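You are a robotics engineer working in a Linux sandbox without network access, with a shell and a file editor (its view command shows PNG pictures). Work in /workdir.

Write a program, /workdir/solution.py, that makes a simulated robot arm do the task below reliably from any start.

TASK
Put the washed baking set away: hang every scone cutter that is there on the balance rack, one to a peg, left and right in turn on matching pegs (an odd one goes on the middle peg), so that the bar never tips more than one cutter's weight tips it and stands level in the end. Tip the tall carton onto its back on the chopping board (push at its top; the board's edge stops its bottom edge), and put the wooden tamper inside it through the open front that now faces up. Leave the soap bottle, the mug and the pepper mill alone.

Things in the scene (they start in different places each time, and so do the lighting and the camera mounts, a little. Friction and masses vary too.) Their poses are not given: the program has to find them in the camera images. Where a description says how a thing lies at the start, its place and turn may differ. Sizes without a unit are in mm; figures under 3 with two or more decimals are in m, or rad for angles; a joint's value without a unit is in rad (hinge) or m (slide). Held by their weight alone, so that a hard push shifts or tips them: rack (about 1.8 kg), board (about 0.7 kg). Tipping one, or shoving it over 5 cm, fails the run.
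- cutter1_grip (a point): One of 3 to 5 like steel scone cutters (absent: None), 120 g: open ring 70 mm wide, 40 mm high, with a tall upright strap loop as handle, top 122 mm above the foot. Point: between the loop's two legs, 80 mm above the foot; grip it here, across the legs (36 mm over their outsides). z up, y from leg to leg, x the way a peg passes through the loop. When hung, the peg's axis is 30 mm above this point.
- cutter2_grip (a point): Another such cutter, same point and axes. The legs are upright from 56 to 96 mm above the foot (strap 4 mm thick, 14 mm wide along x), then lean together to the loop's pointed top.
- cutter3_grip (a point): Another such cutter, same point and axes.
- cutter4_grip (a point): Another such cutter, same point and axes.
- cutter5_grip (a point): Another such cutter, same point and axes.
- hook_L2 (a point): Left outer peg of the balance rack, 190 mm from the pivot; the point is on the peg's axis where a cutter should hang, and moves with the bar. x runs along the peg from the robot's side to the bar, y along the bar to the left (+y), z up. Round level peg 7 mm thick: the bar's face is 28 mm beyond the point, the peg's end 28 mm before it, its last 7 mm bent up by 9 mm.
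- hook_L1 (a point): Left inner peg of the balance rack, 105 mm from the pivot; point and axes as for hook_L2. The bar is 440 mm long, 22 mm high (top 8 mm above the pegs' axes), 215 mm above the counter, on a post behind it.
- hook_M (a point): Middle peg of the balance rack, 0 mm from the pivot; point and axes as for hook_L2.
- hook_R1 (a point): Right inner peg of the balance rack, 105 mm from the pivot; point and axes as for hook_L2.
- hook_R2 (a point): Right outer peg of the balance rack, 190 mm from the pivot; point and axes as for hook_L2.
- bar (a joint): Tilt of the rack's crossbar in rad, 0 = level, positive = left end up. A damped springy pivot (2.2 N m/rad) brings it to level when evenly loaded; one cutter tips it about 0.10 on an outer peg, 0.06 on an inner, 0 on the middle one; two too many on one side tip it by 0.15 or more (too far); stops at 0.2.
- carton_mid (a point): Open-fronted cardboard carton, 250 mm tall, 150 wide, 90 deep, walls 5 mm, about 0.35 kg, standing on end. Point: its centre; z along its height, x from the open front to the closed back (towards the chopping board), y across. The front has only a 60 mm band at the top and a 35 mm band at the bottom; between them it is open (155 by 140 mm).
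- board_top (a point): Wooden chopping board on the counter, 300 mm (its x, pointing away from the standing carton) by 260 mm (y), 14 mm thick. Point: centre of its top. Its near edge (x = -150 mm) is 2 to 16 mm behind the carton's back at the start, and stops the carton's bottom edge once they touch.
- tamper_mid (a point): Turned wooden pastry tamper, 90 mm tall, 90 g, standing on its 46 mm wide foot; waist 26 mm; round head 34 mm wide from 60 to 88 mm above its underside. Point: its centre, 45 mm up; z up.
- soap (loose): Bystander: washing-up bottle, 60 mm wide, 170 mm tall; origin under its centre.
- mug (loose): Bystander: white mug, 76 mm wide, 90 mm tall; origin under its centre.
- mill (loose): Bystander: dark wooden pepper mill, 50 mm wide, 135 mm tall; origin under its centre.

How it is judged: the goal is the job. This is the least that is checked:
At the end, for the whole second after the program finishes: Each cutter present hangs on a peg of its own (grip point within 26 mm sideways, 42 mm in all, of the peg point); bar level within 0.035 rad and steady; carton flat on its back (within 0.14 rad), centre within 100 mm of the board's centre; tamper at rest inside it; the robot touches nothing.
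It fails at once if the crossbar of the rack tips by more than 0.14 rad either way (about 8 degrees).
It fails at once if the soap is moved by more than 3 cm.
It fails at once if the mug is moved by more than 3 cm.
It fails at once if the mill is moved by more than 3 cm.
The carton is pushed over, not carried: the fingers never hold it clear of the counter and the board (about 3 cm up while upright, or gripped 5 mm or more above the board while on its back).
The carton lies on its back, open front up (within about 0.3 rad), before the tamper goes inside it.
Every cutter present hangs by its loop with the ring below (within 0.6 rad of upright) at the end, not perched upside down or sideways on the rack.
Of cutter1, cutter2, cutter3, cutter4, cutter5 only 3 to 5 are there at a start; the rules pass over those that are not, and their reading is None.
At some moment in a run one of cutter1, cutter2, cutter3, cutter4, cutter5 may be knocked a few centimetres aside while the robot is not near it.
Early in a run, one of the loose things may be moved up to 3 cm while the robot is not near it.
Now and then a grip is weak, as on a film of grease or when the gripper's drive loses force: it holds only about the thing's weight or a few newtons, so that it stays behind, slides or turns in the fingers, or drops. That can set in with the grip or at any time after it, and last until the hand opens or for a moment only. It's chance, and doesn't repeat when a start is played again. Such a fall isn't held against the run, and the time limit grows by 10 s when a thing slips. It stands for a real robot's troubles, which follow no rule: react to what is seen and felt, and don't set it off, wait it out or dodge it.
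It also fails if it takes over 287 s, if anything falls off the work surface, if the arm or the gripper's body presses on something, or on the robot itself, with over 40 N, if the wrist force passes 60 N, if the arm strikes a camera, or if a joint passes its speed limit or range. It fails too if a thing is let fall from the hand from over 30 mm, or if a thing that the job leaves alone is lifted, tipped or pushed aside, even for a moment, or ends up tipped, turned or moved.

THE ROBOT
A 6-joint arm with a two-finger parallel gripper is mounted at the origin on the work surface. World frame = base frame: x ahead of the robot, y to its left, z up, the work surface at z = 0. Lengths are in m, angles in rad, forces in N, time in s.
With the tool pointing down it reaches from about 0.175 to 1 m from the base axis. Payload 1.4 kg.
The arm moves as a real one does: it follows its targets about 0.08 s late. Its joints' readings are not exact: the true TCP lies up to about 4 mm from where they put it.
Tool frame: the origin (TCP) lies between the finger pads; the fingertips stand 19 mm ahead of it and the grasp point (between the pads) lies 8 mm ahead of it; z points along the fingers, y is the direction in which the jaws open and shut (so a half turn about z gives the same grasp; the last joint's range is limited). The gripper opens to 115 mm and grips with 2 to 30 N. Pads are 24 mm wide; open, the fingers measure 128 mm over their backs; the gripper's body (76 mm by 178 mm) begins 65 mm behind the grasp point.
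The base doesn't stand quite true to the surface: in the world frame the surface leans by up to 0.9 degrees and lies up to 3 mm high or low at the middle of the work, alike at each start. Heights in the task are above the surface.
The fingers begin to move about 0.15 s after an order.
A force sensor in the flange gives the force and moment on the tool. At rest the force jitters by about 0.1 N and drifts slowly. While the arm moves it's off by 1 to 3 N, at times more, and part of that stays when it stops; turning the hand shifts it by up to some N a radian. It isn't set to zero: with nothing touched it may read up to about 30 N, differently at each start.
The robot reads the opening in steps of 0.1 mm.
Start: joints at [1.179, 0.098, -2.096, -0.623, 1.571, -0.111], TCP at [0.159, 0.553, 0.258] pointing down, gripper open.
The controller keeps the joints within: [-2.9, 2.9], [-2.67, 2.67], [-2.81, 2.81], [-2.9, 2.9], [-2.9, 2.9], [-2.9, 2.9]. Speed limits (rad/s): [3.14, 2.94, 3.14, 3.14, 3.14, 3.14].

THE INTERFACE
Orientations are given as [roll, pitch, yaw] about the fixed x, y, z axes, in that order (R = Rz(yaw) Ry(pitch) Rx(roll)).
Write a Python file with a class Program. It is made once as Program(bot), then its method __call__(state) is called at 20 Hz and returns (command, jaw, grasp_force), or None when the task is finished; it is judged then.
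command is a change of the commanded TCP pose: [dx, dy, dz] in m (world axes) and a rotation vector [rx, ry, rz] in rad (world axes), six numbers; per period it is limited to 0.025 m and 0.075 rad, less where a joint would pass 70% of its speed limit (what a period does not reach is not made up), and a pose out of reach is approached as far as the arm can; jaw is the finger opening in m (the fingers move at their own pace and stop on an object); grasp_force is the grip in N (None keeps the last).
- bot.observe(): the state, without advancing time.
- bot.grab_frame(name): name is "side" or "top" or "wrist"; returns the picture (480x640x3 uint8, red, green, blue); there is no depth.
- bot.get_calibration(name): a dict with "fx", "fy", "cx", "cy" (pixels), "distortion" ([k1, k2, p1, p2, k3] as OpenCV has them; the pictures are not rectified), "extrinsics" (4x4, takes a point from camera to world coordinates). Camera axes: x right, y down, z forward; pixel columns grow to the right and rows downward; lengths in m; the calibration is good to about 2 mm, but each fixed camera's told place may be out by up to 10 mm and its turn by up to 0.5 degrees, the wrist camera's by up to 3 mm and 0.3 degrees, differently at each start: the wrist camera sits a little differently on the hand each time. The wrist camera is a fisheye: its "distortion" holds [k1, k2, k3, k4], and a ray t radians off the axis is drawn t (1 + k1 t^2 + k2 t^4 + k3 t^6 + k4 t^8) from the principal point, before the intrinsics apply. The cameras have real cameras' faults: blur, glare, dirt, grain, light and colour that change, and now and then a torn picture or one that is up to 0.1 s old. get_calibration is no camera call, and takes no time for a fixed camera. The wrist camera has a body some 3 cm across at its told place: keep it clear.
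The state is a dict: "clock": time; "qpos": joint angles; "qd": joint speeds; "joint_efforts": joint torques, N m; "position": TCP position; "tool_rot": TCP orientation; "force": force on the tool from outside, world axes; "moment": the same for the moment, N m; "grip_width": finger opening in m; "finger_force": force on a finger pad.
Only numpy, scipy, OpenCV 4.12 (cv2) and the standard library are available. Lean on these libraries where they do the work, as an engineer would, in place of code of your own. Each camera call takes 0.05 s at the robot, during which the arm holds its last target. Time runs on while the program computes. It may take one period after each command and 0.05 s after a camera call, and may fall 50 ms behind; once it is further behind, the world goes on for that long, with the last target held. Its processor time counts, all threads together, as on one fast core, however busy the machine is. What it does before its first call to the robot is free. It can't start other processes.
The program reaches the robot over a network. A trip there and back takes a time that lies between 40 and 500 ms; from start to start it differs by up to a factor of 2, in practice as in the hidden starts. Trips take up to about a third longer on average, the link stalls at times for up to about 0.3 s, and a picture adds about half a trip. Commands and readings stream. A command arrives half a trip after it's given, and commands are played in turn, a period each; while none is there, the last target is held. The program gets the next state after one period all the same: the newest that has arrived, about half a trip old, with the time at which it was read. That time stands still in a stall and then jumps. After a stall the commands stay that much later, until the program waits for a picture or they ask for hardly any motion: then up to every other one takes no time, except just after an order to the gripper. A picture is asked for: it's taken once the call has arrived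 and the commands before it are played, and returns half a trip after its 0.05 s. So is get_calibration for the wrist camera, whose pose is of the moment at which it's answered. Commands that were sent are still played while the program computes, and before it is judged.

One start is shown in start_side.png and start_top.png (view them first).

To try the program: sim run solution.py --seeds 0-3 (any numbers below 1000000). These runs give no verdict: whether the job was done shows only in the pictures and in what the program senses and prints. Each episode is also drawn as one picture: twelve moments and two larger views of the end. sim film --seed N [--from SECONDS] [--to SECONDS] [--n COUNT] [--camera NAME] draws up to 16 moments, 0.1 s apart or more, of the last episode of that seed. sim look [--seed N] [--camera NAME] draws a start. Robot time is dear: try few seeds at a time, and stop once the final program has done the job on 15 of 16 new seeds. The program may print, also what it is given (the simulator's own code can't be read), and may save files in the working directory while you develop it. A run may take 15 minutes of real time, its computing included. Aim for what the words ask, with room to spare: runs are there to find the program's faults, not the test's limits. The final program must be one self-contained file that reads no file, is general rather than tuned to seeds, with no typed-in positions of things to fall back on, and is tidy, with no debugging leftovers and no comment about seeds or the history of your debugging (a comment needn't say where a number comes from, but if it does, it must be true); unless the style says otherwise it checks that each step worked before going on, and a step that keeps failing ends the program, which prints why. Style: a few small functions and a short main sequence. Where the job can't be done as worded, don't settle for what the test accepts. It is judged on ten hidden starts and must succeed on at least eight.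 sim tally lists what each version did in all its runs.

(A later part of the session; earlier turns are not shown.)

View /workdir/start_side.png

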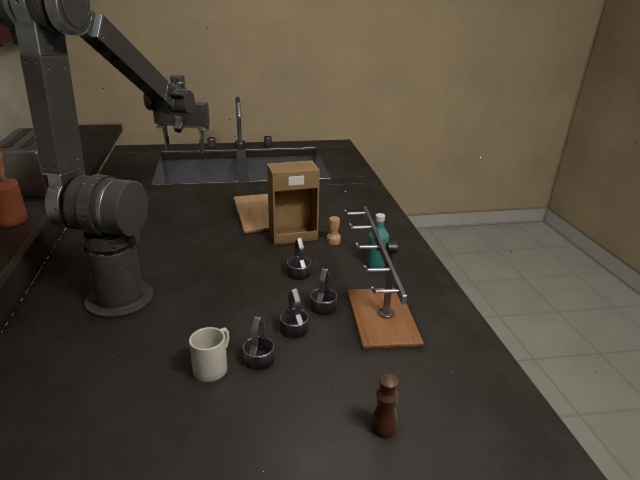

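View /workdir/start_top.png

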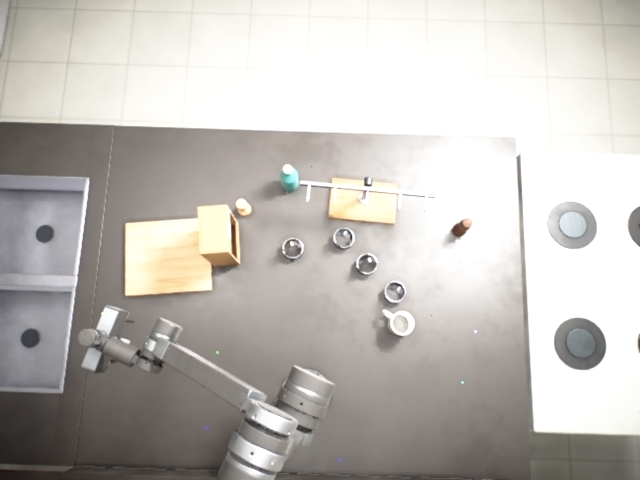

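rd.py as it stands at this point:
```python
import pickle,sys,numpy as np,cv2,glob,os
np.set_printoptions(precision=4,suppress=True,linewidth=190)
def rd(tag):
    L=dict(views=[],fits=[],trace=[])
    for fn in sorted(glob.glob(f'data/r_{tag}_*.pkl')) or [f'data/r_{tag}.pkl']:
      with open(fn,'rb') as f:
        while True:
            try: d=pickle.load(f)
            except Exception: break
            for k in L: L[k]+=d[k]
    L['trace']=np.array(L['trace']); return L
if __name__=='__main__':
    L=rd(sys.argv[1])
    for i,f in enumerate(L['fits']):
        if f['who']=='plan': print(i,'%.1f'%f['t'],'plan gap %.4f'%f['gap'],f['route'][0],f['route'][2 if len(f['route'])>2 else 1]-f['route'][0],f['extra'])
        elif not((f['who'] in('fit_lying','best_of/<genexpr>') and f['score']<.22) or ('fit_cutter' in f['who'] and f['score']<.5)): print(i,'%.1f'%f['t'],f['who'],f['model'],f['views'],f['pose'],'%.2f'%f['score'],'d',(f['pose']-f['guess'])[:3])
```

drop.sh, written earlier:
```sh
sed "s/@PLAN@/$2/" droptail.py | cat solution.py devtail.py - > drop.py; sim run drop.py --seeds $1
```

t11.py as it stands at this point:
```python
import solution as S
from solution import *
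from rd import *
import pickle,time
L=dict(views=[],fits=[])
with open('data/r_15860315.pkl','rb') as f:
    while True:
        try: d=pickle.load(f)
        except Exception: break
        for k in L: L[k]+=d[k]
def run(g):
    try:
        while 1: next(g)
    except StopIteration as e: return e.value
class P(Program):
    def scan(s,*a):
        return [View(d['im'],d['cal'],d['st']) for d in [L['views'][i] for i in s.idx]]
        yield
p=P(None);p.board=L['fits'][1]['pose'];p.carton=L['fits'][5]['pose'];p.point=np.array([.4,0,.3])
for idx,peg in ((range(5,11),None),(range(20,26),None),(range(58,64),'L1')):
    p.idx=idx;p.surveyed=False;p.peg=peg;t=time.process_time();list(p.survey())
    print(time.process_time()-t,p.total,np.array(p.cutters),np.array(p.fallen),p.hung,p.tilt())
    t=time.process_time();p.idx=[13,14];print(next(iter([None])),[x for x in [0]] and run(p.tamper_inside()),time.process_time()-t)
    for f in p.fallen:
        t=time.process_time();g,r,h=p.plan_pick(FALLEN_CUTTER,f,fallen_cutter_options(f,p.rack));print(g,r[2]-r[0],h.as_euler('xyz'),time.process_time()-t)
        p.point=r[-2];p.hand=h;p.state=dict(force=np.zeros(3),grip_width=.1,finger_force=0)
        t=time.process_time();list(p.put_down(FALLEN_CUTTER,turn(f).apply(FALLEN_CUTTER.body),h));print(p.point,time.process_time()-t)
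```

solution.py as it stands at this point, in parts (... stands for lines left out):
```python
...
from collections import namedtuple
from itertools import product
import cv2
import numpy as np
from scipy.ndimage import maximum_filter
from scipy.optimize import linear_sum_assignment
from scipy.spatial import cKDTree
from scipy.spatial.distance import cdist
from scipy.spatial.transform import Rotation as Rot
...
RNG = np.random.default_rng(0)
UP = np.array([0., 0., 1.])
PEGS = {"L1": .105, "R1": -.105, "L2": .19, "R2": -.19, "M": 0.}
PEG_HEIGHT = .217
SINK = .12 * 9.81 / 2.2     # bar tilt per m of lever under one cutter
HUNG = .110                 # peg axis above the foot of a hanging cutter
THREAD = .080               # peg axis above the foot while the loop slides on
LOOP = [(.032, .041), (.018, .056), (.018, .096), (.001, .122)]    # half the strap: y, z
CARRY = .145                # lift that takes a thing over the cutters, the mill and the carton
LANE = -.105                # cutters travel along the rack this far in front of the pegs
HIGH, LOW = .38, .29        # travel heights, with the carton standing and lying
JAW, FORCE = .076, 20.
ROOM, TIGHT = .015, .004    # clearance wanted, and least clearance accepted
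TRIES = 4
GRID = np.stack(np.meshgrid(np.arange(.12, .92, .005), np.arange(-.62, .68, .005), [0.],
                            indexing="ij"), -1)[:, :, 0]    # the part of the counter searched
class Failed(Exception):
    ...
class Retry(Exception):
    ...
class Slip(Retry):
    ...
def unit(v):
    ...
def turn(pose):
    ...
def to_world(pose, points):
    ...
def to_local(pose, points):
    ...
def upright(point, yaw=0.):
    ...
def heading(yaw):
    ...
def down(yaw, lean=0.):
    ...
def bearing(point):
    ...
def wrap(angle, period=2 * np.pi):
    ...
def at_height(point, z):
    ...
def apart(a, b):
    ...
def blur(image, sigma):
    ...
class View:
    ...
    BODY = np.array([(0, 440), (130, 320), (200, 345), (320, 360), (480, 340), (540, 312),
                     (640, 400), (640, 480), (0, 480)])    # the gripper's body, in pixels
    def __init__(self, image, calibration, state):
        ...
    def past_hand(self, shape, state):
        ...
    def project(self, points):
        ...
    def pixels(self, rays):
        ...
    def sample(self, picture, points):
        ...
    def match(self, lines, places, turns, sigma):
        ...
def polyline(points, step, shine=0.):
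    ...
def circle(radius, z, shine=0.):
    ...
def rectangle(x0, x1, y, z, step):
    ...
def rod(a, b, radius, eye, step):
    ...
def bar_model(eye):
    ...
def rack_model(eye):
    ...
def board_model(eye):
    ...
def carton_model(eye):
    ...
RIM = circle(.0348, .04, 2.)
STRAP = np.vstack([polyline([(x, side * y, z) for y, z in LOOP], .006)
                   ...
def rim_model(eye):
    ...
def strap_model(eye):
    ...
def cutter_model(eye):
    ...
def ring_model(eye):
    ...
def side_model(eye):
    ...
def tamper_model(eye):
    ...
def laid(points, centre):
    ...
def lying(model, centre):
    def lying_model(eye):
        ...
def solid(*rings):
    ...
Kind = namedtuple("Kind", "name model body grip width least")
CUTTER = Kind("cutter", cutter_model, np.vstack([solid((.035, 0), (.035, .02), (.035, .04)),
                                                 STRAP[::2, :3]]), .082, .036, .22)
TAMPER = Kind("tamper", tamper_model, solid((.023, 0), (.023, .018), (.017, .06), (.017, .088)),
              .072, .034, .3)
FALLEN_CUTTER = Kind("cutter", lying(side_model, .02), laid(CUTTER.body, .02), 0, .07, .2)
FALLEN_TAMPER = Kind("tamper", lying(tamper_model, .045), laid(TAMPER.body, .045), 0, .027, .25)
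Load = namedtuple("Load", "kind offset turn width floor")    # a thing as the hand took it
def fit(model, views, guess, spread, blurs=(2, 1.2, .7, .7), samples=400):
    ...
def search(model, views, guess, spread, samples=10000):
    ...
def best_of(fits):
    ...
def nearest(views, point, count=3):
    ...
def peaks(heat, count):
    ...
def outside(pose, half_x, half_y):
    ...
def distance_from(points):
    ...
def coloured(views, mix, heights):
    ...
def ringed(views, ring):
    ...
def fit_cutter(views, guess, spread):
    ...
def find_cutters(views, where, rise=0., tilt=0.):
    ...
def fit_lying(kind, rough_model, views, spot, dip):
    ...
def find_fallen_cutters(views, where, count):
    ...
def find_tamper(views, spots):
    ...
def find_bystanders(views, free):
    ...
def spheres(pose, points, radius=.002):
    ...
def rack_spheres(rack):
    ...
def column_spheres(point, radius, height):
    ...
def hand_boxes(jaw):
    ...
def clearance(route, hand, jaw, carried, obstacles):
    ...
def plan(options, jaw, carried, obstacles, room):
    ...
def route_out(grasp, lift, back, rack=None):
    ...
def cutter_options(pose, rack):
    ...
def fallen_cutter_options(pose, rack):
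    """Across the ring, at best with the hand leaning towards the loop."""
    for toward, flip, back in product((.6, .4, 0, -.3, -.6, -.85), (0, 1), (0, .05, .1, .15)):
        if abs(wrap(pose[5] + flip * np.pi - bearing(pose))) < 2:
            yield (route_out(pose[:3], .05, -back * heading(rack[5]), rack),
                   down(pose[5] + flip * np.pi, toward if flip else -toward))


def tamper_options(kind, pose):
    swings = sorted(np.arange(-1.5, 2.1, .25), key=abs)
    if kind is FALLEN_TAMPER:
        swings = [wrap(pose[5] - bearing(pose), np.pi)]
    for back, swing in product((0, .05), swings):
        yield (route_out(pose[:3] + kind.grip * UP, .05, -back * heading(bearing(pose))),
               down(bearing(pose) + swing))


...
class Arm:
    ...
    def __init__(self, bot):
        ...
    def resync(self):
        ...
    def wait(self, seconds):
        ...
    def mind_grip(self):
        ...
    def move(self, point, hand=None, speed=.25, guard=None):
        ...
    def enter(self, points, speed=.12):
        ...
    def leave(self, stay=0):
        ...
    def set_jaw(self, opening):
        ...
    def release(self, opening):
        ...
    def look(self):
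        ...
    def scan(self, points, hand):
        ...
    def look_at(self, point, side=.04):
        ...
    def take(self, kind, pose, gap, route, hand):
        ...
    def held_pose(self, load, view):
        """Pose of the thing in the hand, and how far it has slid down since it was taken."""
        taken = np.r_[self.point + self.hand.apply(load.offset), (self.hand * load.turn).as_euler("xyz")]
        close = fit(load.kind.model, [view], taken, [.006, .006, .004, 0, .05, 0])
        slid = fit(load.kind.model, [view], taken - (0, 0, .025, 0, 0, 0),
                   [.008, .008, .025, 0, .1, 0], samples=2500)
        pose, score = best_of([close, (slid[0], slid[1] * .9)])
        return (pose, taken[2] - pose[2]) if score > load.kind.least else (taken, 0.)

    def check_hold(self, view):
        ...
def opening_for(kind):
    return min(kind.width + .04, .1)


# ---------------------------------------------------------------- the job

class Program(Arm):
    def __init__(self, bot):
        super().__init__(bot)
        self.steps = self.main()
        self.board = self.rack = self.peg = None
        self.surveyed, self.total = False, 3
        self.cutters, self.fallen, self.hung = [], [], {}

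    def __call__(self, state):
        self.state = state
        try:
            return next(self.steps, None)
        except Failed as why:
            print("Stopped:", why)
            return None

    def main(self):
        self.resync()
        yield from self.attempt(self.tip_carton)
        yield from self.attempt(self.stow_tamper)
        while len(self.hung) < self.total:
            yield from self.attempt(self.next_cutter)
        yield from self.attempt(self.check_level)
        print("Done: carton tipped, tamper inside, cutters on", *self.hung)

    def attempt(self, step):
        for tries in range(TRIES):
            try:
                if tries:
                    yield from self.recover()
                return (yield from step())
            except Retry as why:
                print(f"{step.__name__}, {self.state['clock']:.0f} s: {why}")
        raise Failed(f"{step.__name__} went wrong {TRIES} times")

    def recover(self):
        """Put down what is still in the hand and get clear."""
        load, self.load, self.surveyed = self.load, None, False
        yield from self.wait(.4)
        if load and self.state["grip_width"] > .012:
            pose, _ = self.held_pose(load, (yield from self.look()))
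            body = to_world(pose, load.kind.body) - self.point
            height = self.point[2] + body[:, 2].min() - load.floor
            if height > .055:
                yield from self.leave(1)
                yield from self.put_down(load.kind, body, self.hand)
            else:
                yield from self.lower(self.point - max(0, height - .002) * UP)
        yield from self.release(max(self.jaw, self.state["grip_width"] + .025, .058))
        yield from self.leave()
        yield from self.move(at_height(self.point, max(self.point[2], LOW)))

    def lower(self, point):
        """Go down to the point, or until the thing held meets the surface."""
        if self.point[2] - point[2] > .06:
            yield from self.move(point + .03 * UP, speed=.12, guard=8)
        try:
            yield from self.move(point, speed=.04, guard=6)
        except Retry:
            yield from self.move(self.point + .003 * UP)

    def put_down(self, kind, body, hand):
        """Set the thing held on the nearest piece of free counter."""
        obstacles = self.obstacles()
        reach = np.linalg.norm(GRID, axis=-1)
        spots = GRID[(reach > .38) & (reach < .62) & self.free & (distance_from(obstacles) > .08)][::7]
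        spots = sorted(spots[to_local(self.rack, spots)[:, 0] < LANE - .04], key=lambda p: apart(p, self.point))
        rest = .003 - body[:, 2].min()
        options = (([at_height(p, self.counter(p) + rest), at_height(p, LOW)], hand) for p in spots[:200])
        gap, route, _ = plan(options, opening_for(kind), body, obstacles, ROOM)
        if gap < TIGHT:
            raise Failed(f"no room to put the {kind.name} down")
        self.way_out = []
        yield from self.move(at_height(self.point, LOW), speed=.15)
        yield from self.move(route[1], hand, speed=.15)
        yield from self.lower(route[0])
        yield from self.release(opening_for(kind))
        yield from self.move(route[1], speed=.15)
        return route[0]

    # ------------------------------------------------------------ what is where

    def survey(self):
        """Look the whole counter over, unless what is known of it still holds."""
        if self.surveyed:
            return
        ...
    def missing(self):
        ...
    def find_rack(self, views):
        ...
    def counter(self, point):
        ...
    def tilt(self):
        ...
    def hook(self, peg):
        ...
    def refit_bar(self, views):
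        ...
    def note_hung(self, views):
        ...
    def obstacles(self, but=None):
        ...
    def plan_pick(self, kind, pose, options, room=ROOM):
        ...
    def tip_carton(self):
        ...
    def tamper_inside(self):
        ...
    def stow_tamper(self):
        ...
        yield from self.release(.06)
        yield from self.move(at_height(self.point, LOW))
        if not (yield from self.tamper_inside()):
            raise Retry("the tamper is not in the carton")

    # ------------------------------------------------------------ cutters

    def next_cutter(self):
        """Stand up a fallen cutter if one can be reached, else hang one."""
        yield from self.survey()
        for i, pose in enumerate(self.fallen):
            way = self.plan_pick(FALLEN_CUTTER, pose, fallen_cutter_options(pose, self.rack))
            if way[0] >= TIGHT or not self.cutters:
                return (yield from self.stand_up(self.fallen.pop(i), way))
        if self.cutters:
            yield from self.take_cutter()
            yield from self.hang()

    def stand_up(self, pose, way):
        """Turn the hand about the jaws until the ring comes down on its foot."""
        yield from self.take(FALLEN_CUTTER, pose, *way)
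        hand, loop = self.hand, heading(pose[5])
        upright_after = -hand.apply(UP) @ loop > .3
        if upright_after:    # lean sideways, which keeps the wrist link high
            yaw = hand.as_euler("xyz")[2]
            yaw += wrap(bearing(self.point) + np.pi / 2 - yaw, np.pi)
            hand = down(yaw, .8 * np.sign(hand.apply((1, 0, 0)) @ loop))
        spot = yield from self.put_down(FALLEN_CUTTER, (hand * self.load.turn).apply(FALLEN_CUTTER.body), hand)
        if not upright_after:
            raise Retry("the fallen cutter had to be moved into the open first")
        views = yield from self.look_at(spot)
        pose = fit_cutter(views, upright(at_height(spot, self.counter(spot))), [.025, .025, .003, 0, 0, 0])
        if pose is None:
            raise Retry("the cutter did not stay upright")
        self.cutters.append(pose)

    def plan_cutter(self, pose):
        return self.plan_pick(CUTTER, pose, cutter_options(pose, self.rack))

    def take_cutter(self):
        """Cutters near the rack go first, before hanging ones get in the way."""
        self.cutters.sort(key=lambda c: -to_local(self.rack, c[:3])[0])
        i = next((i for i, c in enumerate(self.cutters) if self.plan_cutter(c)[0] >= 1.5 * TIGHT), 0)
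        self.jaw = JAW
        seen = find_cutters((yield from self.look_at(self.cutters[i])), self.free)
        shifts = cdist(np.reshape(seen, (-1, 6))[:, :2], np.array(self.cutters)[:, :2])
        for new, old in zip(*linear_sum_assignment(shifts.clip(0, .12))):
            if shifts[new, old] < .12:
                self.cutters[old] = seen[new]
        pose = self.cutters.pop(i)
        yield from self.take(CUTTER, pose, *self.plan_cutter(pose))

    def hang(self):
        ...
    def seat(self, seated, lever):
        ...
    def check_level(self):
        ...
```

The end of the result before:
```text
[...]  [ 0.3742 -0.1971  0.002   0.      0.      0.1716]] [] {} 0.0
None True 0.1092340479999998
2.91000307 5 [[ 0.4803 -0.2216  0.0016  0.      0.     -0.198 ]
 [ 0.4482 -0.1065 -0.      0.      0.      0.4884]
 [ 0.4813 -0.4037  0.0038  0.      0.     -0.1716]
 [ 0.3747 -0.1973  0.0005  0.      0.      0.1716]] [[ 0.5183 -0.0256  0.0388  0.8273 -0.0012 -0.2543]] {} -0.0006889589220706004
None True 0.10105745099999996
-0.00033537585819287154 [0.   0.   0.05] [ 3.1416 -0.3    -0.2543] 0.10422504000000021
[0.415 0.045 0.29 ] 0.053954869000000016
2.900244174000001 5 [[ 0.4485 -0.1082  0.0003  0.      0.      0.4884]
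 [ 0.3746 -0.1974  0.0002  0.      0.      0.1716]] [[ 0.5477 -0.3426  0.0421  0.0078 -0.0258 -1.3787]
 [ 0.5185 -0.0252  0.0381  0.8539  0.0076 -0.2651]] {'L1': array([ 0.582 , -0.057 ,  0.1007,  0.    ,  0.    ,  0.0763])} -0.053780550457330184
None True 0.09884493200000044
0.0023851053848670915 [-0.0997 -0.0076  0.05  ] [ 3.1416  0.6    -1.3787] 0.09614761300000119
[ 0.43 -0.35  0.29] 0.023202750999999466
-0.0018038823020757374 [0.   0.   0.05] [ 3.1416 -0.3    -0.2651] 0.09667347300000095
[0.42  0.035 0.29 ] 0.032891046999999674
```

```bash
cd /workdir; python3 - <<'EOF'
s=open('solution.py').read()
def rep(a,b):
    global s
    assert s.count(a)==1,(s.count(a),a)
    s=s.replace(a,b)
a=s.index("    for toward, flip, back in");b=s.index("def tamper_options")
s=s[:a]+'''    for toward, roll, flip in product((.6, .4, 0, -.3, -.6, -.85), (0, -.3, .3), (0, 1)):
        yaw = pose[5] + flip * np.pi
        hand = Rot.from_rotvec(roll * heading(yaw)) * down(yaw, toward if flip else -toward)
        if abs(wrap(yaw - bearing(pose))) < 2.2:
            for lift, back in ((.05, 0), (.05, .06), (.05, .13), (.02, .08)):
                yield route_out(pose[:3], lift, -back * heading(rack[5]), rack), hand


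'''+s[b:]
rep('''        upright_after = -hand.apply(UP) @ loop > .3
        if upright_after:    # lean sideways, which keeps the wrist link high
            yaw = hand.as_euler("xyz")[2]
            yaw += wrap(bearing(self.point) + np.pi / 2 - yaw, np.pi)
            hand = down(yaw, .8 * np.sign(hand.apply((1, 0, 0)) @ loop))''','''        upright_after = -hand.apply(UP) @ loop > .3
        if upright_after:    # lean sideways, which keeps the wrist link high
            camera = np.sign(hand.apply((1, 0, 0)) @ loop)
            ahead = bearing(self.point)
            hand = down(ahead + np.copysign(np.pi / 2, wrap(bearing(camera * loop) - ahead)), .8 * camera)''')
rep("return min(kind.width + .04, .1)","return min(kind.width + .04, .094)")
open('solution.py','w').write(s)
EOF
cat > t12.py <<'EOF'
from solution import *
import time
np.set_printoptions(precision=3,suppress=True,linewidth=170)
r=np.random.default_rng(1);R=[]
for k in range(120):
    p=Program(None); p.rack=np.array([r.uniform(.56,.65),r.uniform(-.26,-.1),.217,0,0,r.uniform(-.33,.15)])
    p.carton=np.array([.45,r.uniform(.26,.45),.058,0,np.pi/2,1.5]);p.bystanders=[np.array(a) for a in ([.8,.05,0],[.6,-.53,0],[.25,-.36,0])]
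    n=r.integers(0,5)
    for peg in list(PEGS)[:n]: p.hung[peg]=upright(p.hook(peg)-HUNG*UP,p.rack[5])
    l=np.array([r.uniform(-.18,-.05),r.uniform(-.22,.22),-.18]);f=np.r_[to_world(p.rack,l),r.uniform(-1.5,1.5),0,r.uniform(-3.14,3.14)]
    g,ro,h=p.plan_pick(FALLEN_CUTTER,f,fallen_cutter_options(f,p.rack));R.append([g,*l[:2],f[5]-p.rack[5],n,-h.apply(UP)@heading(f[5])])
R=np.array(sorted(R));print(R[:25],(R[:,0]>TIGHT).mean(),(R[:,-1]>.3).mean())
EOF
OMP_NUM_THREADS=1 python3 t12.py;OMP_NUM_THREADS=1 python3 t11.py | tail -4; bash drop.sh 6 "{2:3.9}"
```

```text
[[-0.002 -0.061  0.157 -2.108  3.     0.565]
 [-0.002 -0.059  0.203  1.457  4.     0.565]
 [-0.002 -0.058  0.177  1.412  3.     0.565]
 [-0.002 -0.056  0.13   2.28   3.     0.565]
 [-0.002 -0.054 -0.217 -1.43   4.    -0.751]
 [-0.001 -0.065  0.22   1.105  3.    -0.751]
 [-0.    -0.055  0.019  1.607  2.    -0.565]
 [ 0.001 -0.072  0.138  1.345  2.     0.565]
 [ 0.008 -0.056 -0.061  1.339  4.     0.565]
 [ 0.009 -0.054  0.121  1.808  1.     0.565]
 [ 0.011 -0.054 -0.045 -0.529  3.    -0.296]
 [ 0.012 -0.068 -0.156 -0.464  2.    -0.565]
 [ 0.013 -0.074 -0.015 -1.485  3.    -0.296]
 [ 0.013 -0.107 -0.126  1.799  4.     0.565]
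 [ 0.015 -0.075  0.126  1.104  4.    -0.751]
 [ 0.015 -0.176 -0.031 -2.14   0.     0.565]
 [ 0.015 -0.175 -0.175  2.117  2.     0.565]
 [ 0.015 -0.175 -0.18   2.95   3.     0.565]
 [ 0.015 -0.173 -0.127  3.087  1.     0.565]
 [ 0.015 -0.172  0.062  0.895  4.     0.565]
 [ 0.015 -0.171 -0.185  0.781  0.     0.565]
 [ 0.015 -0.168  0.18  -2.075  4.     0.565]
 [ 0.015 -0.166 -0.047  0.264  0.     0.389]
 [ 0.015 -0.164 -0.013 -0.786  1.     0.565]
 [ 0.015 -0.163 -0.054  1.     2.     0.565]] 0.9333333333333333 0.7
0.015 [-0.0598 -0.0046  0.05  ] [-2.783   0.5698 -1.1792] 0.0404480040000017
[ 0.43 -0.35  0.29] 0.0242626510000008
0.002562752870814795 [-0.1296 -0.0099  0.05  ] [ 2.783  -0.5698 -0.0657] 0.2903487180000006
[0.38 0.   0.29] 0.023655680999999262
seed 6: ran (260.82 s, 18.12 s of it while the program computed)
  peaks (forces smoothed over 0.04 s; joint_speed as a share of its limit): {'wrist_N': 3.48, 'joint_speed': 0.49}
  printed:
    tag 15860315
    DROP cutter 63.6083 [ 0.4714 -0.0642  0.234 ]
    next_cutter, 65 s: the cutter slipped
    [(139.06, -0.069), (139.2, -0.064), (139.36, -0.073), (139.5, -0.077), (139.65, -0.079), (139.79, -0.083), (139.93, -0.075), (140.08, -0.075), (140.23, -0.073)]
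    next_cutter, 161 s: the fallen cutter had to be moved into the open first
    next_cutter, 194 s: the fallen cutter had to be moved into the open first
    next_cutter, 227 s: the fallen cutter had to be moved into the open first
    next_cutter, 259 s: the fallen cutter had to be moved into the open first
    Stopped: next_cutter went wrong 4 times
seed 6 drawn, picture: /workdir/pics/film_16_6.png
1 run
```

```bash
cd /workdir; python3 rd.py 15860315 | grep -v -e fit_cutter -e "genexpr" -e fit_lying| cut -c1-180 | sed -n 9,200p
```

View /workdir/pics/film_16_6.png

```text
8 29.5 find_rack bar_model [8, 9, 7, 6] [ 0.5907 -0.1608  0.2199 -0.0094  0.      0.0789] 0.55 d [0.0002 0.0006 0.0001]
9 29.5 note_hung/refit_bar bar_model [8, 9, 7, 6] [ 0.5907 -0.1607  0.2198 -0.0095  0.      0.0791] 0.55 d [-0.      0.     -0.0001]
10 29.5 bystanders  [] [ 0.815  0.005  0.59  -0.545  0.25  -0.385] 0.00 d [0.815 0.005 0.59 ]
29 29.5 plan gap 0.0300 [0.6069 0.2468 0.072 ] [0.   0.   0.05] [3.1416 0.     0.3862]
30 37.6 take tamper_model [11] [0.6072 0.245  0.002  0.     0.     0.    ] 0.68 d [ 0.0003 -0.0018  0.002 ]
31 40.4 check_hold/held_pose tamper_model [12] [ 0.6059  0.245   0.0473  0.     -0.0181  0.    ] 0.31 d [-0.001  -0.0018 -0.0027]
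32 40.4 check_hold/held_pose tamper_model [12] [ 0.6057  0.2447  0.0455  0.     -0.0294  0.    ] 0.30 d [-0.0011 -0.0021  0.0205]
33 43.5 check_hold/held_pose tamper_model [13] [ 0.4356  0.3692  0.1441  0.     -0.0034  0.    ] 0.28 d [-0.0009 -0.0017 -0.0009]
34 43.5 check_hold/held_pose tamper_model [13] [ 0.4356  0.3692  0.1441  0.     -0.0035  0.    ] 0.28 d [-0.0009 -0.0016  0.0241]
41 49.8 plan gap 0.0150 [0.5155 0.0143 0.081 ] [0.   0.   0.05] [ 3.1416 -0.6    -0.198 ]
49 53.5 plan gap 0.0150 [0.5159 0.0142 0.0824] [0.   0.   0.05] [ 3.1416 -0.6    -0.1452]
50 57.9 take cutter_model [18] [ 0.5137  0.0135 -0.0002  0.      0.     -0.1452] 0.63 d [-0.0022 -0.0007 -0.0006]
51 60.7 check_hold/held_pose cutter_model [19] [ 0.5118  0.0143  0.049   0.      0.0032 -0.1452] 0.29 d [-0.004   0.0001 -0.0014]
52 60.7 check_hold/held_pose cutter_model [19] [ 0.5118  0.014   0.0493  0.      0.0024 -0.1452] 0.29 d [-0.0041 -0.0002  0.0239]
53 64.6 hang/refit_bar bar_model [20, 21] [ 0.5881 -0.1613  0.2202 -0.0127  0.      0.0801] 0.57 d [-0.0026 -0.0006  0.0004]
54 77.4 note_hung/refit_bar bar_model [24, 23, 25, 26] [ 0.5908 -0.1609  0.2195 -0.0101  0.      0.0769] 0.54 d [ 0.0026  0.0004 -0.0007]
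55 77.4 note_hung rim_model [25, 24] [ 0.6011 -0.0591  0.1106  0.      0.      0.0769] 0.18 d [ 0.0204 -0.0028  0.0021]
56 77.4 bystanders  [] [ 0.81   0.005  0.59  -0.545  0.245 -0.385] 0.00 d [0.81  0.005 0.59 ]
231 77.4 plan gap -0.0008 [ 0.5186 -0.0328  0.0376] [0.   0.   0.05] [ 3.1416 -0.3    -0.0711]
232 77.4 plan gap 0.0150 [ 0.4803 -0.2215  0.0832] [0.   0.   0.05] [ 3.1416  0.     -0.198 ]
240 84.8 plan gap 0.0150 [ 0.4804 -0.2211  0.085 ] [0.   0.   0.05] [ 3.1416  0.     -0.1716]
241 88.0 take cutter_model [30] [ 0.4798 -0.2211  0.0033  0.      0.     -0.1716] 0.49 d [-0.0007 -0.      0.0003]
242 90.8 check_hold/held_pose cutter_model [31] [ 0.4792 -0.2207  0.0521  0.     -0.0042 -0.1716] 0.42 d [-0.0012  0.0004 -0.0008]
243 90.8 check_hold/held_pose cutter_model [31] [ 0.479  -0.2207  0.0524  0.     -0.0004 -0.1716] 0.42 d [-0.0015  0.0004  0.0244]
244 94.5 hang/refit_bar bar_model [32, 33] [ 0.5909 -0.1609  0.2204 -0.0085  0.      0.0794] 0.56 d [0.0002 0.     0.0008]
245 94.5 check_hold/held_pose cutter_model [33] [ 0.5004 -0.0624  0.1461  0.      0.0386  0.0769] 0.34 d [-0.0056 -0.0003 -0.0019]
246 94.5 check_hold/held_pose cutter_model [33] [ 0.5    -0.0625  0.1458  0.      0.0399  0.0769] 0.34 d [-0.0059 -0.0004  0.0229]
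247 101.5 note_hung/refit_bar bar_model [34, 35] [ 0.5911 -0.1605  0.221  -0.0655  0.      0.0792] 0.54 d [0.0002 0.0003 0.0006]
248 101.5 note_hung rim_model [34, 35] [ 0.5826 -0.0569  0.1038  0.      0.      0.0792] 0.98 d [ 0.0018 -0.0006 -0.0003]
249 101.5 plan gap -0.0020 [ 0.5186 -0.0328  0.0376] [0.   0.   0.05] [ 3.1416 -0.3    -0.0711]
250 101.5 plan gap 0.0150 [ 0.4828 -0.4035  0.0872] [0.   0.   0.05] [ 3.1416  0.     -0.0924]
258 105.2 plan gap 0.0150 [ 0.4813 -0.4039  0.0859] [0.   0.   0.05] [ 3.1416  0.     -0.1188]
259 108.3 take cutter_model [38] [ 0.4806 -0.4038  0.0054  0.      0.     -0.1188] 0.50 d [-0.0007  0.0002  0.0014]
260 111.2 check_hold/held_pose cutter_model [39] [ 0.4805 -0.4039  0.0551  0.     -0.0004 -0.1188] 0.40 d [-0.0008  0.0001  0.0012]
261 111.2 check_hold/held_pose cutter_model [39] [ 0.4806 -0.4038  0.055   0.     -0.0006 -0.1188] 0.40 d [-0.0007  0.0001  0.0261]
262 114.7 hang/refit_bar bar_model [40, 41] [ 0.5891 -0.162   0.2199 -0.0621  0.      0.0821] 0.55 d [-0.002  -0.0015 -0.0011]
263 114.7 check_hold/held_pose cutter_model [41] [ 0.5256 -0.2702  0.1431  0.     -0.0336  0.0792] 0.32 d [ 0.0029  0.0009 -0.0058]
264 114.7 check_hold/held_pose cutter_model [41] [ 0.5257 -0.2704  0.1412  0.     -0.0442  0.0792] 0.33 d [0.003  0.0006 0.0172]
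265 121.4 note_hung/refit_bar bar_model [42, 43] [ 0.589  -0.161   0.2196 -0.0061  0.      0.0838] 0.55 d [-0.0001  0.001  -0.0003]
266 121.4 note_hung rim_model [42, 43] [ 0.5964 -0.2658  0.1098  0.      0.      0.0838] 0.95 d [ 0.0006 -0.     -0.0005]
267 121.4 plan gap 0.0000 [ 0.5186 -0.0328  0.0376] [0.   0.   0.05] [ 3.1416 -0.3    -0.0711]
268 121.4 plan gap 0.0150 [ 0.455  -0.0994  0.0819] [0.   0.   0.05] [3.1416 0.     0.4884]
276 124.8 plan gap 0.0150 [ 0.4575 -0.0998  0.0823] [0.   0.   0.05] [3.1416 0.     0.5412]
277 128.3 take cutter_model [46] [ 0.4569 -0.1004  0.002   0.      0.      0.5412] 0.51 d [-0.0006 -0.0005  0.0017]
278 131.2 check_hold/held_pose cutter_model [47] [ 0.4558 -0.1006  0.0506  0.      0.0047  0.5412] 0.37 d [-0.0017 -0.0008  0.0003]
279 131.2 check_hold/held_pose cutter_model [47] [ 0.4559 -0.1004  0.0509  0.      0.0034  0.5412] 0.37 d [-0.0016 -0.0006  0.0256]
280 134.8 hang/refit_bar bar_model [48, 49] [ 0.5915 -0.1603  0.2204 -0.0064  0.      0.0802] 0.49 d [0.0024 0.0007 0.0008]
281 134.8 check_hold/held_pose cutter_model [49] [0.4941 0.0216 0.1474 0.     0.0104 0.0838] 0.36 d [-0.0023 -0.0002  0.0021]
282 134.8 check_hold/held_pose cutter_model [49] [0.4942 0.0215 0.1464 0.     0.0027 0.0838] 0.36 d [-0.0022 -0.0004  0.0261]
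283 138.4 seat/refit_bar bar_model [50] [ 0.5912 -0.1607  0.219  -0.0622  0.      0.0787] 0.35 d [-0.0002 -0.0004 -0.0014]
284 144.3 note_hung/refit_bar bar_model [51, 52] [ 0.5908 -0.1602  0.2193 -0.1098  0.      0.0805] 0.47 d [-0.0004  0.0005  0.0003]
285 144.3 note_hung rim_model [51, 52] [0.5743 0.0274 0.0876 0.     0.     0.0805] 1.40 d [ 0.0006 -0.0005 -0.0009]
286 144.3 plan gap 0.0091 [ 0.5186 -0.0328  0.0376] [-0.0797 -0.0064  0.02  ] [ 3.1416 -0.6    -0.0711]
287 148.7 take lying_model [53] [ 0.5188 -0.0348  0.035   0.7431  0.0368 -0.0711] 0.32 d [ 0.0001 -0.002  -0.0027]
288 151.9 check_hold/held_pose lying_model [54] [ 0.5163 -0.0348  0.055   0.7431 -0.0148 -0.0711] 0.27 d [-0.0023 -0.002  -0.0026]
289 151.9 check_hold/held_pose lying_model [54] [ 0.5172 -0.0241  0.049   0.7431 -0.0097 -0.0711] 0.27 d [-0.0015  0.0088  0.0164]
290 154.0 plan gap 0.0150 [ 0.43   -0.04    0.0395] [0.     0.     0.2505] [ 3.1416 -0.6    -0.0711]
291 175.7 note_hung/refit_bar bar_model [57, 56, 58, 59] [ 0.5906 -0.1612  0.2194 -0.1094  0.      0.0788] 0.44 d [-0.0002 -0.001   0.0001]
292 175.7 bystanders  [] [ 0.815  0.005  0.59  -0.545  0.245 -0.385] 0.00 d [0.815 0.005 0.59 ]
467 175.7 plan gap 0.0150 [ 0.4282 -0.0414  0.0335] [0.   0.   0.05] [ 3.1416  0.     -0.0562]
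468 183.3 take lying_model [61] [ 0.4283 -0.0401  0.0358  0.7242  0.0281 -0.0562] 0.24 d [0.0001 0.0013 0.0023]
469 186.1 check_hold/held_pose lying_model [62] [ 0.4285 -0.0432  0.0858  0.7242  0.0043 -0.0562] 0.27 d [ 0.0004 -0.0019  0.0023]
470 186.1 check_hold/held_pose lying_model [62] [ 0.4286 -0.0432  0.086   0.7242  0.0067 -0.0562] 0.27 d [ 0.0004 -0.0018  0.0276]
471 187.1 plan gap 0.0150 [ 0.42   -0.05    0.0396] [0.     0.     0.2504] [-3.1416  0.     -0.0562]
472 208.6 note_hung/refit_bar bar_model [65, 64, 66, 67] [ 0.5905 -0.1613  0.2198 -0.1113  0.      0.079 ] 0.44 d [-0.0001 -0.      0.0004]
473 208.6 bystanders  [] [ 0.81   0.005  0.59  -0.545  0.245 -0.385] 0.00 d [0.81  0.005 0.59 ]
648 208.6 plan gap 0.0150 [ 0.4183 -0.0482  0.0377] [0.   0.   0.05] [ 3.1416  0.     -0.0711]
649 216.0 take lying_model [69] [ 0.4188 -0.0506  0.0388  0.7481  0.0208 -0.0711] 0.33 d [ 0.0004 -0.0024  0.0012]
650 218.9 check_hold/held_pose lying_model [70] [ 0.4175 -0.05    0.0855  0.7481  0.007  -0.0711] 0.27 d [-0.0009 -0.0018 -0.0022]
651 218.9 check_hold/held_pose lying_model [70] [ 0.4175 -0.05    0.0862  0.7481  0.0135 -0.0711] 0.27 d [-0.0008 -0.0017  0.0235]
652 219.8 plan gap 0.0150 [ 0.42   -0.05    0.0392] [0.     0.     0.2508] [-3.1416  0.     -0.0711]
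653 241.3 note_hung/refit_bar bar_model [73, 72, 74, 75] [ 0.5906 -0.1612  0.2197 -0.1103  0.      0.0787] 0.45 d [ 0.0001  0.0001 -0.0001]
654 241.3 bystanders  [] [ 0.81   0.005  0.59  -0.545  0.245 -0.385] 0.00 d [0.81  0.005 0.59 ]
829 241.3 plan gap 0.0150 [ 0.419  -0.0506  0.037 ] [0.   0.   0.05] [ 3.1416  0.     -0.0649]
830 248.8 take lying_model [77] [ 0.42   -0.0512  0.0396  0.7324  0.0364 -0.0649] 0.29 d [ 0.0009 -0.0007  0.0026]
831 251.5 check_hold/held_pose lying_model [78] [ 0.4185 -0.0522  0.0851  0.7324  0.0019 -0.0649] 0.27 d [-0.0005 -0.0016 -0.0019]
832 251.5 check_hold/held_pose lying_model [78] [ 0.4184 -0.0522  0.0847  0.7324  0.0009 -0.0649] 0.27 d [-0.0006 -0.0016  0.0227]
833 252.5 plan gap 0.0150 [ 0.42   -0.05    0.0397] [0.     0.     0.2503] [-3.1416  0.     -0.0649]
```

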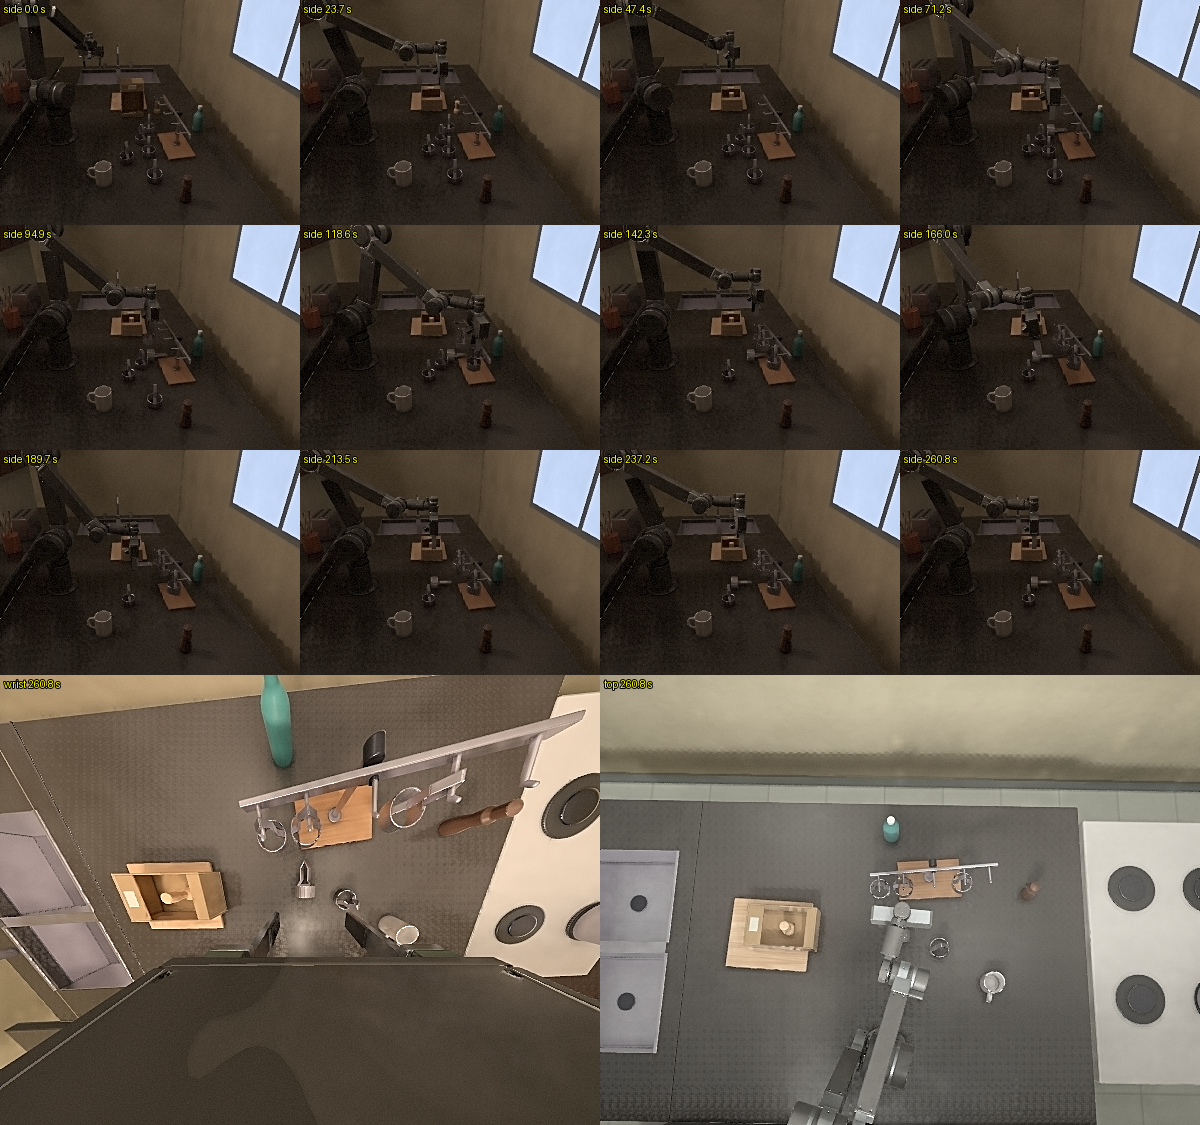

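```bash
cd /workdir; python3 - <<'EOF'
s=open('solution.py').read()
def rep(a,b):
    global s
    assert s.count(a)==1,(s.count(a),a)
    s=s.replace(a,b)
a=s.index("    def stand_up(self");b=s.index("    def plan_cutter")
s=s[:a]+'''    def stand_up(self, pose, way):
        """Take a lying cutter by its ring and turn the hand until it comes down on its foot.

        If the hand had no room to lean towards the loop, the cutter is only laid down in the
        open. Either way the hand ends up leaning sideways, which keeps the wrist link high.
        """
        yield from self.take(FALLEN_CUTTER, pose, *way)
        loop, ahead = heading(pose[5]), bearing(self.point)
        camera = np.sign(self.hand.apply((1, 0, 0)) @ loop)
        yaw = ahead + np.copysign(np.pi / 2, wrap(bearing(camera * loop) - ahead))
        standing = -self.hand.apply(UP) @ loop > .3
        if standing:
            hand = down(yaw, .8 * camera)
        else:
            hand = Rot.from_euler("z", yaw - bearing(camera * loop)) * self.hand
        spot = yield from self.put_down((hand * self.load.turn).apply(FALLEN_CUTTER.body), hand)
        views = yield from self.look_at(spot)
        if standing:
            pose = fit_cutter(views, upright(at_height(spot, self.counter(spot))), [.025, .025, .003, 0, 0, 0])
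            if pose is None:
                raise Retry("the cutter did not stay upright")
            self.cutters.append(pose)
        else:
            pose, score = fit_lying(FALLEN_CUTTER, lying(ring_model, .02), views, spot, .1)
            if score < FALLEN_CUTTER.least:
                raise Retry("the cutter has rolled away")
            self.fallen.append(pose)

'''+s[b:]
a=s.index("    def put_down(self");b=s.index("    # ------------------------------------------------------------ what is where")
s=s[:a]+'''    def put_down(self, body, hand):
        """Set the thing held on open counter nearby; body is its points about the grasp point."""
        obstacles, reach = self.obstacles(), np.linalg.norm(GRID, axis=-1)
        cost = distance_from([self.point]) + 5 * (.15 - distance_from(obstacles)).clip(0)
        in_front = ~outside(self.rack, .4, .35) & outside(self.rack, .04 - LANE, .35)
        usable = self.free & in_front & (reach > .38) & (reach < .62)
        rest, opening = .003 - body[:, 2].min(), self.state["grip_width"] + .025
        options = (([at_height(p, self.counter(p) + rest), at_height(p, LOW)], hand)
                   for p in GRID[usable][np.argsort(cost[usable])[::20]])
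        gap, route, _ = plan(options, opening, body, obstacles, ROOM)
        if gap < TIGHT:
            raise Failed("no room to put the thing held down")
        self.way_out = []
        yield from self.move(at_height(self.point, LOW), speed=.15)
        yield from self.move(route[1], hand, speed=.15)
        yield from self.lower(route[0])
        yield from self.release(opening)
        yield from self.move(route[1])
        return route[0]

'''+s[b:]
rep("self.put_down(load.kind, body, self.hand)","self.put_down(body, self.hand)")
rep("[.006, .006, .004, 0, .05, 0])","[.006, .006, .004, 0, 0, 0])")
rep('''        return (pose, taken[2] - pose[2]) if score > load.kind.least else (taken, 0.)''','''        if score < .7 * load.kind.least:
            return taken, 0.
        pose[2] = min(pose[2], taken[2])
        return pose, taken[2] - pose[2]''')
rep('''        while len(self.hung) < self.total:
            yield from self.attempt(self.next_cutter)
''','''        while len(self.hung) < self.total:
            yield from self.attempt(self.next_cutter)
''')
a=s.index("    def next_cutter(self");b=s.index("    def stand_up")
s=s[:a]+'''    def next_cutter(self):
        """Hang one cutter, after standing up any fallen one that can be reached."""
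        yield from self.survey()
        for _ in range(2):
            for pose in self.fallen[:1]:
                way = self.plan_pick(FALLEN_CUTTER, pose, fallen_cutter_options(pose, self.rack))
                if way[0] >= TIGHT or not self.cutters:
                    yield from self.stand_up(self.fallen.pop(0), way)
        if not self.cutters:
            raise Retry("no cutter is standing")
        yield from self.take_cutter()
        yield from self.hang()

'''+s[b:]
open('solution.py','w').write(s)
s=open('droptail.py').read()
rep("_View(im","View(im");rep("range(9)","range(14)")
open('droptail.py','w').write(s)
EOF
sed -i 's/p.put_down(FALLEN_CUTTER,/p.put_down(/' t11.py; OMP_NUM_THREADS=1 python3 t11.py | tail -4; bash drop.sh 6 "{2:3.9}"
```

```text
0.015 [-0.0598 -0.0046  0.05  ] [-2.783   0.5698 -1.1792] 0.03930297500000002
[ 0.41  -0.465  0.29 ] 0.025294589999999673
0.002562752870814795 [-0.1296 -0.0099  0.05  ] [ 2.783  -0.5698 -0.0657] 0.28696324999999945
[0.375 0.085 0.29 ] 0.025869189999999875
seed 6: ran (257.07 s, 11.53 s of it while the program computed)
  peaks (forces smoothed over 0.04 s; joint_speed as a share of its limit): {'wrist_N': 11.68, 'joint_speed': 0.49}
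  printed:
    tag 15860315
    DROP cutter 63.7333 [ 0.4713 -0.0643  0.2339]
    next_cutter, 65 s: the cutter slipped
    next_cutter, 108 s: the cutter has moved
    [(206.07, -0.058), (206.22, -0.063), (206.37, -0.072), (206.5, -0.08), (206.65, -0.082), (206.79, -0.08), (206.94, -0.078), (207.09, -0.079), (207.25, -0.077), (207.38, -0.082), (207.53, -0.081), (207.68, -0.082), (207.83, -0.082), (207.98, -0.077)]
    Done: carton tipped, tamper inside, cutters on L1 R1 L2 R2 M
seed 6 drawn, picture: /workdir/pics/film_17_6.png
1 run
```

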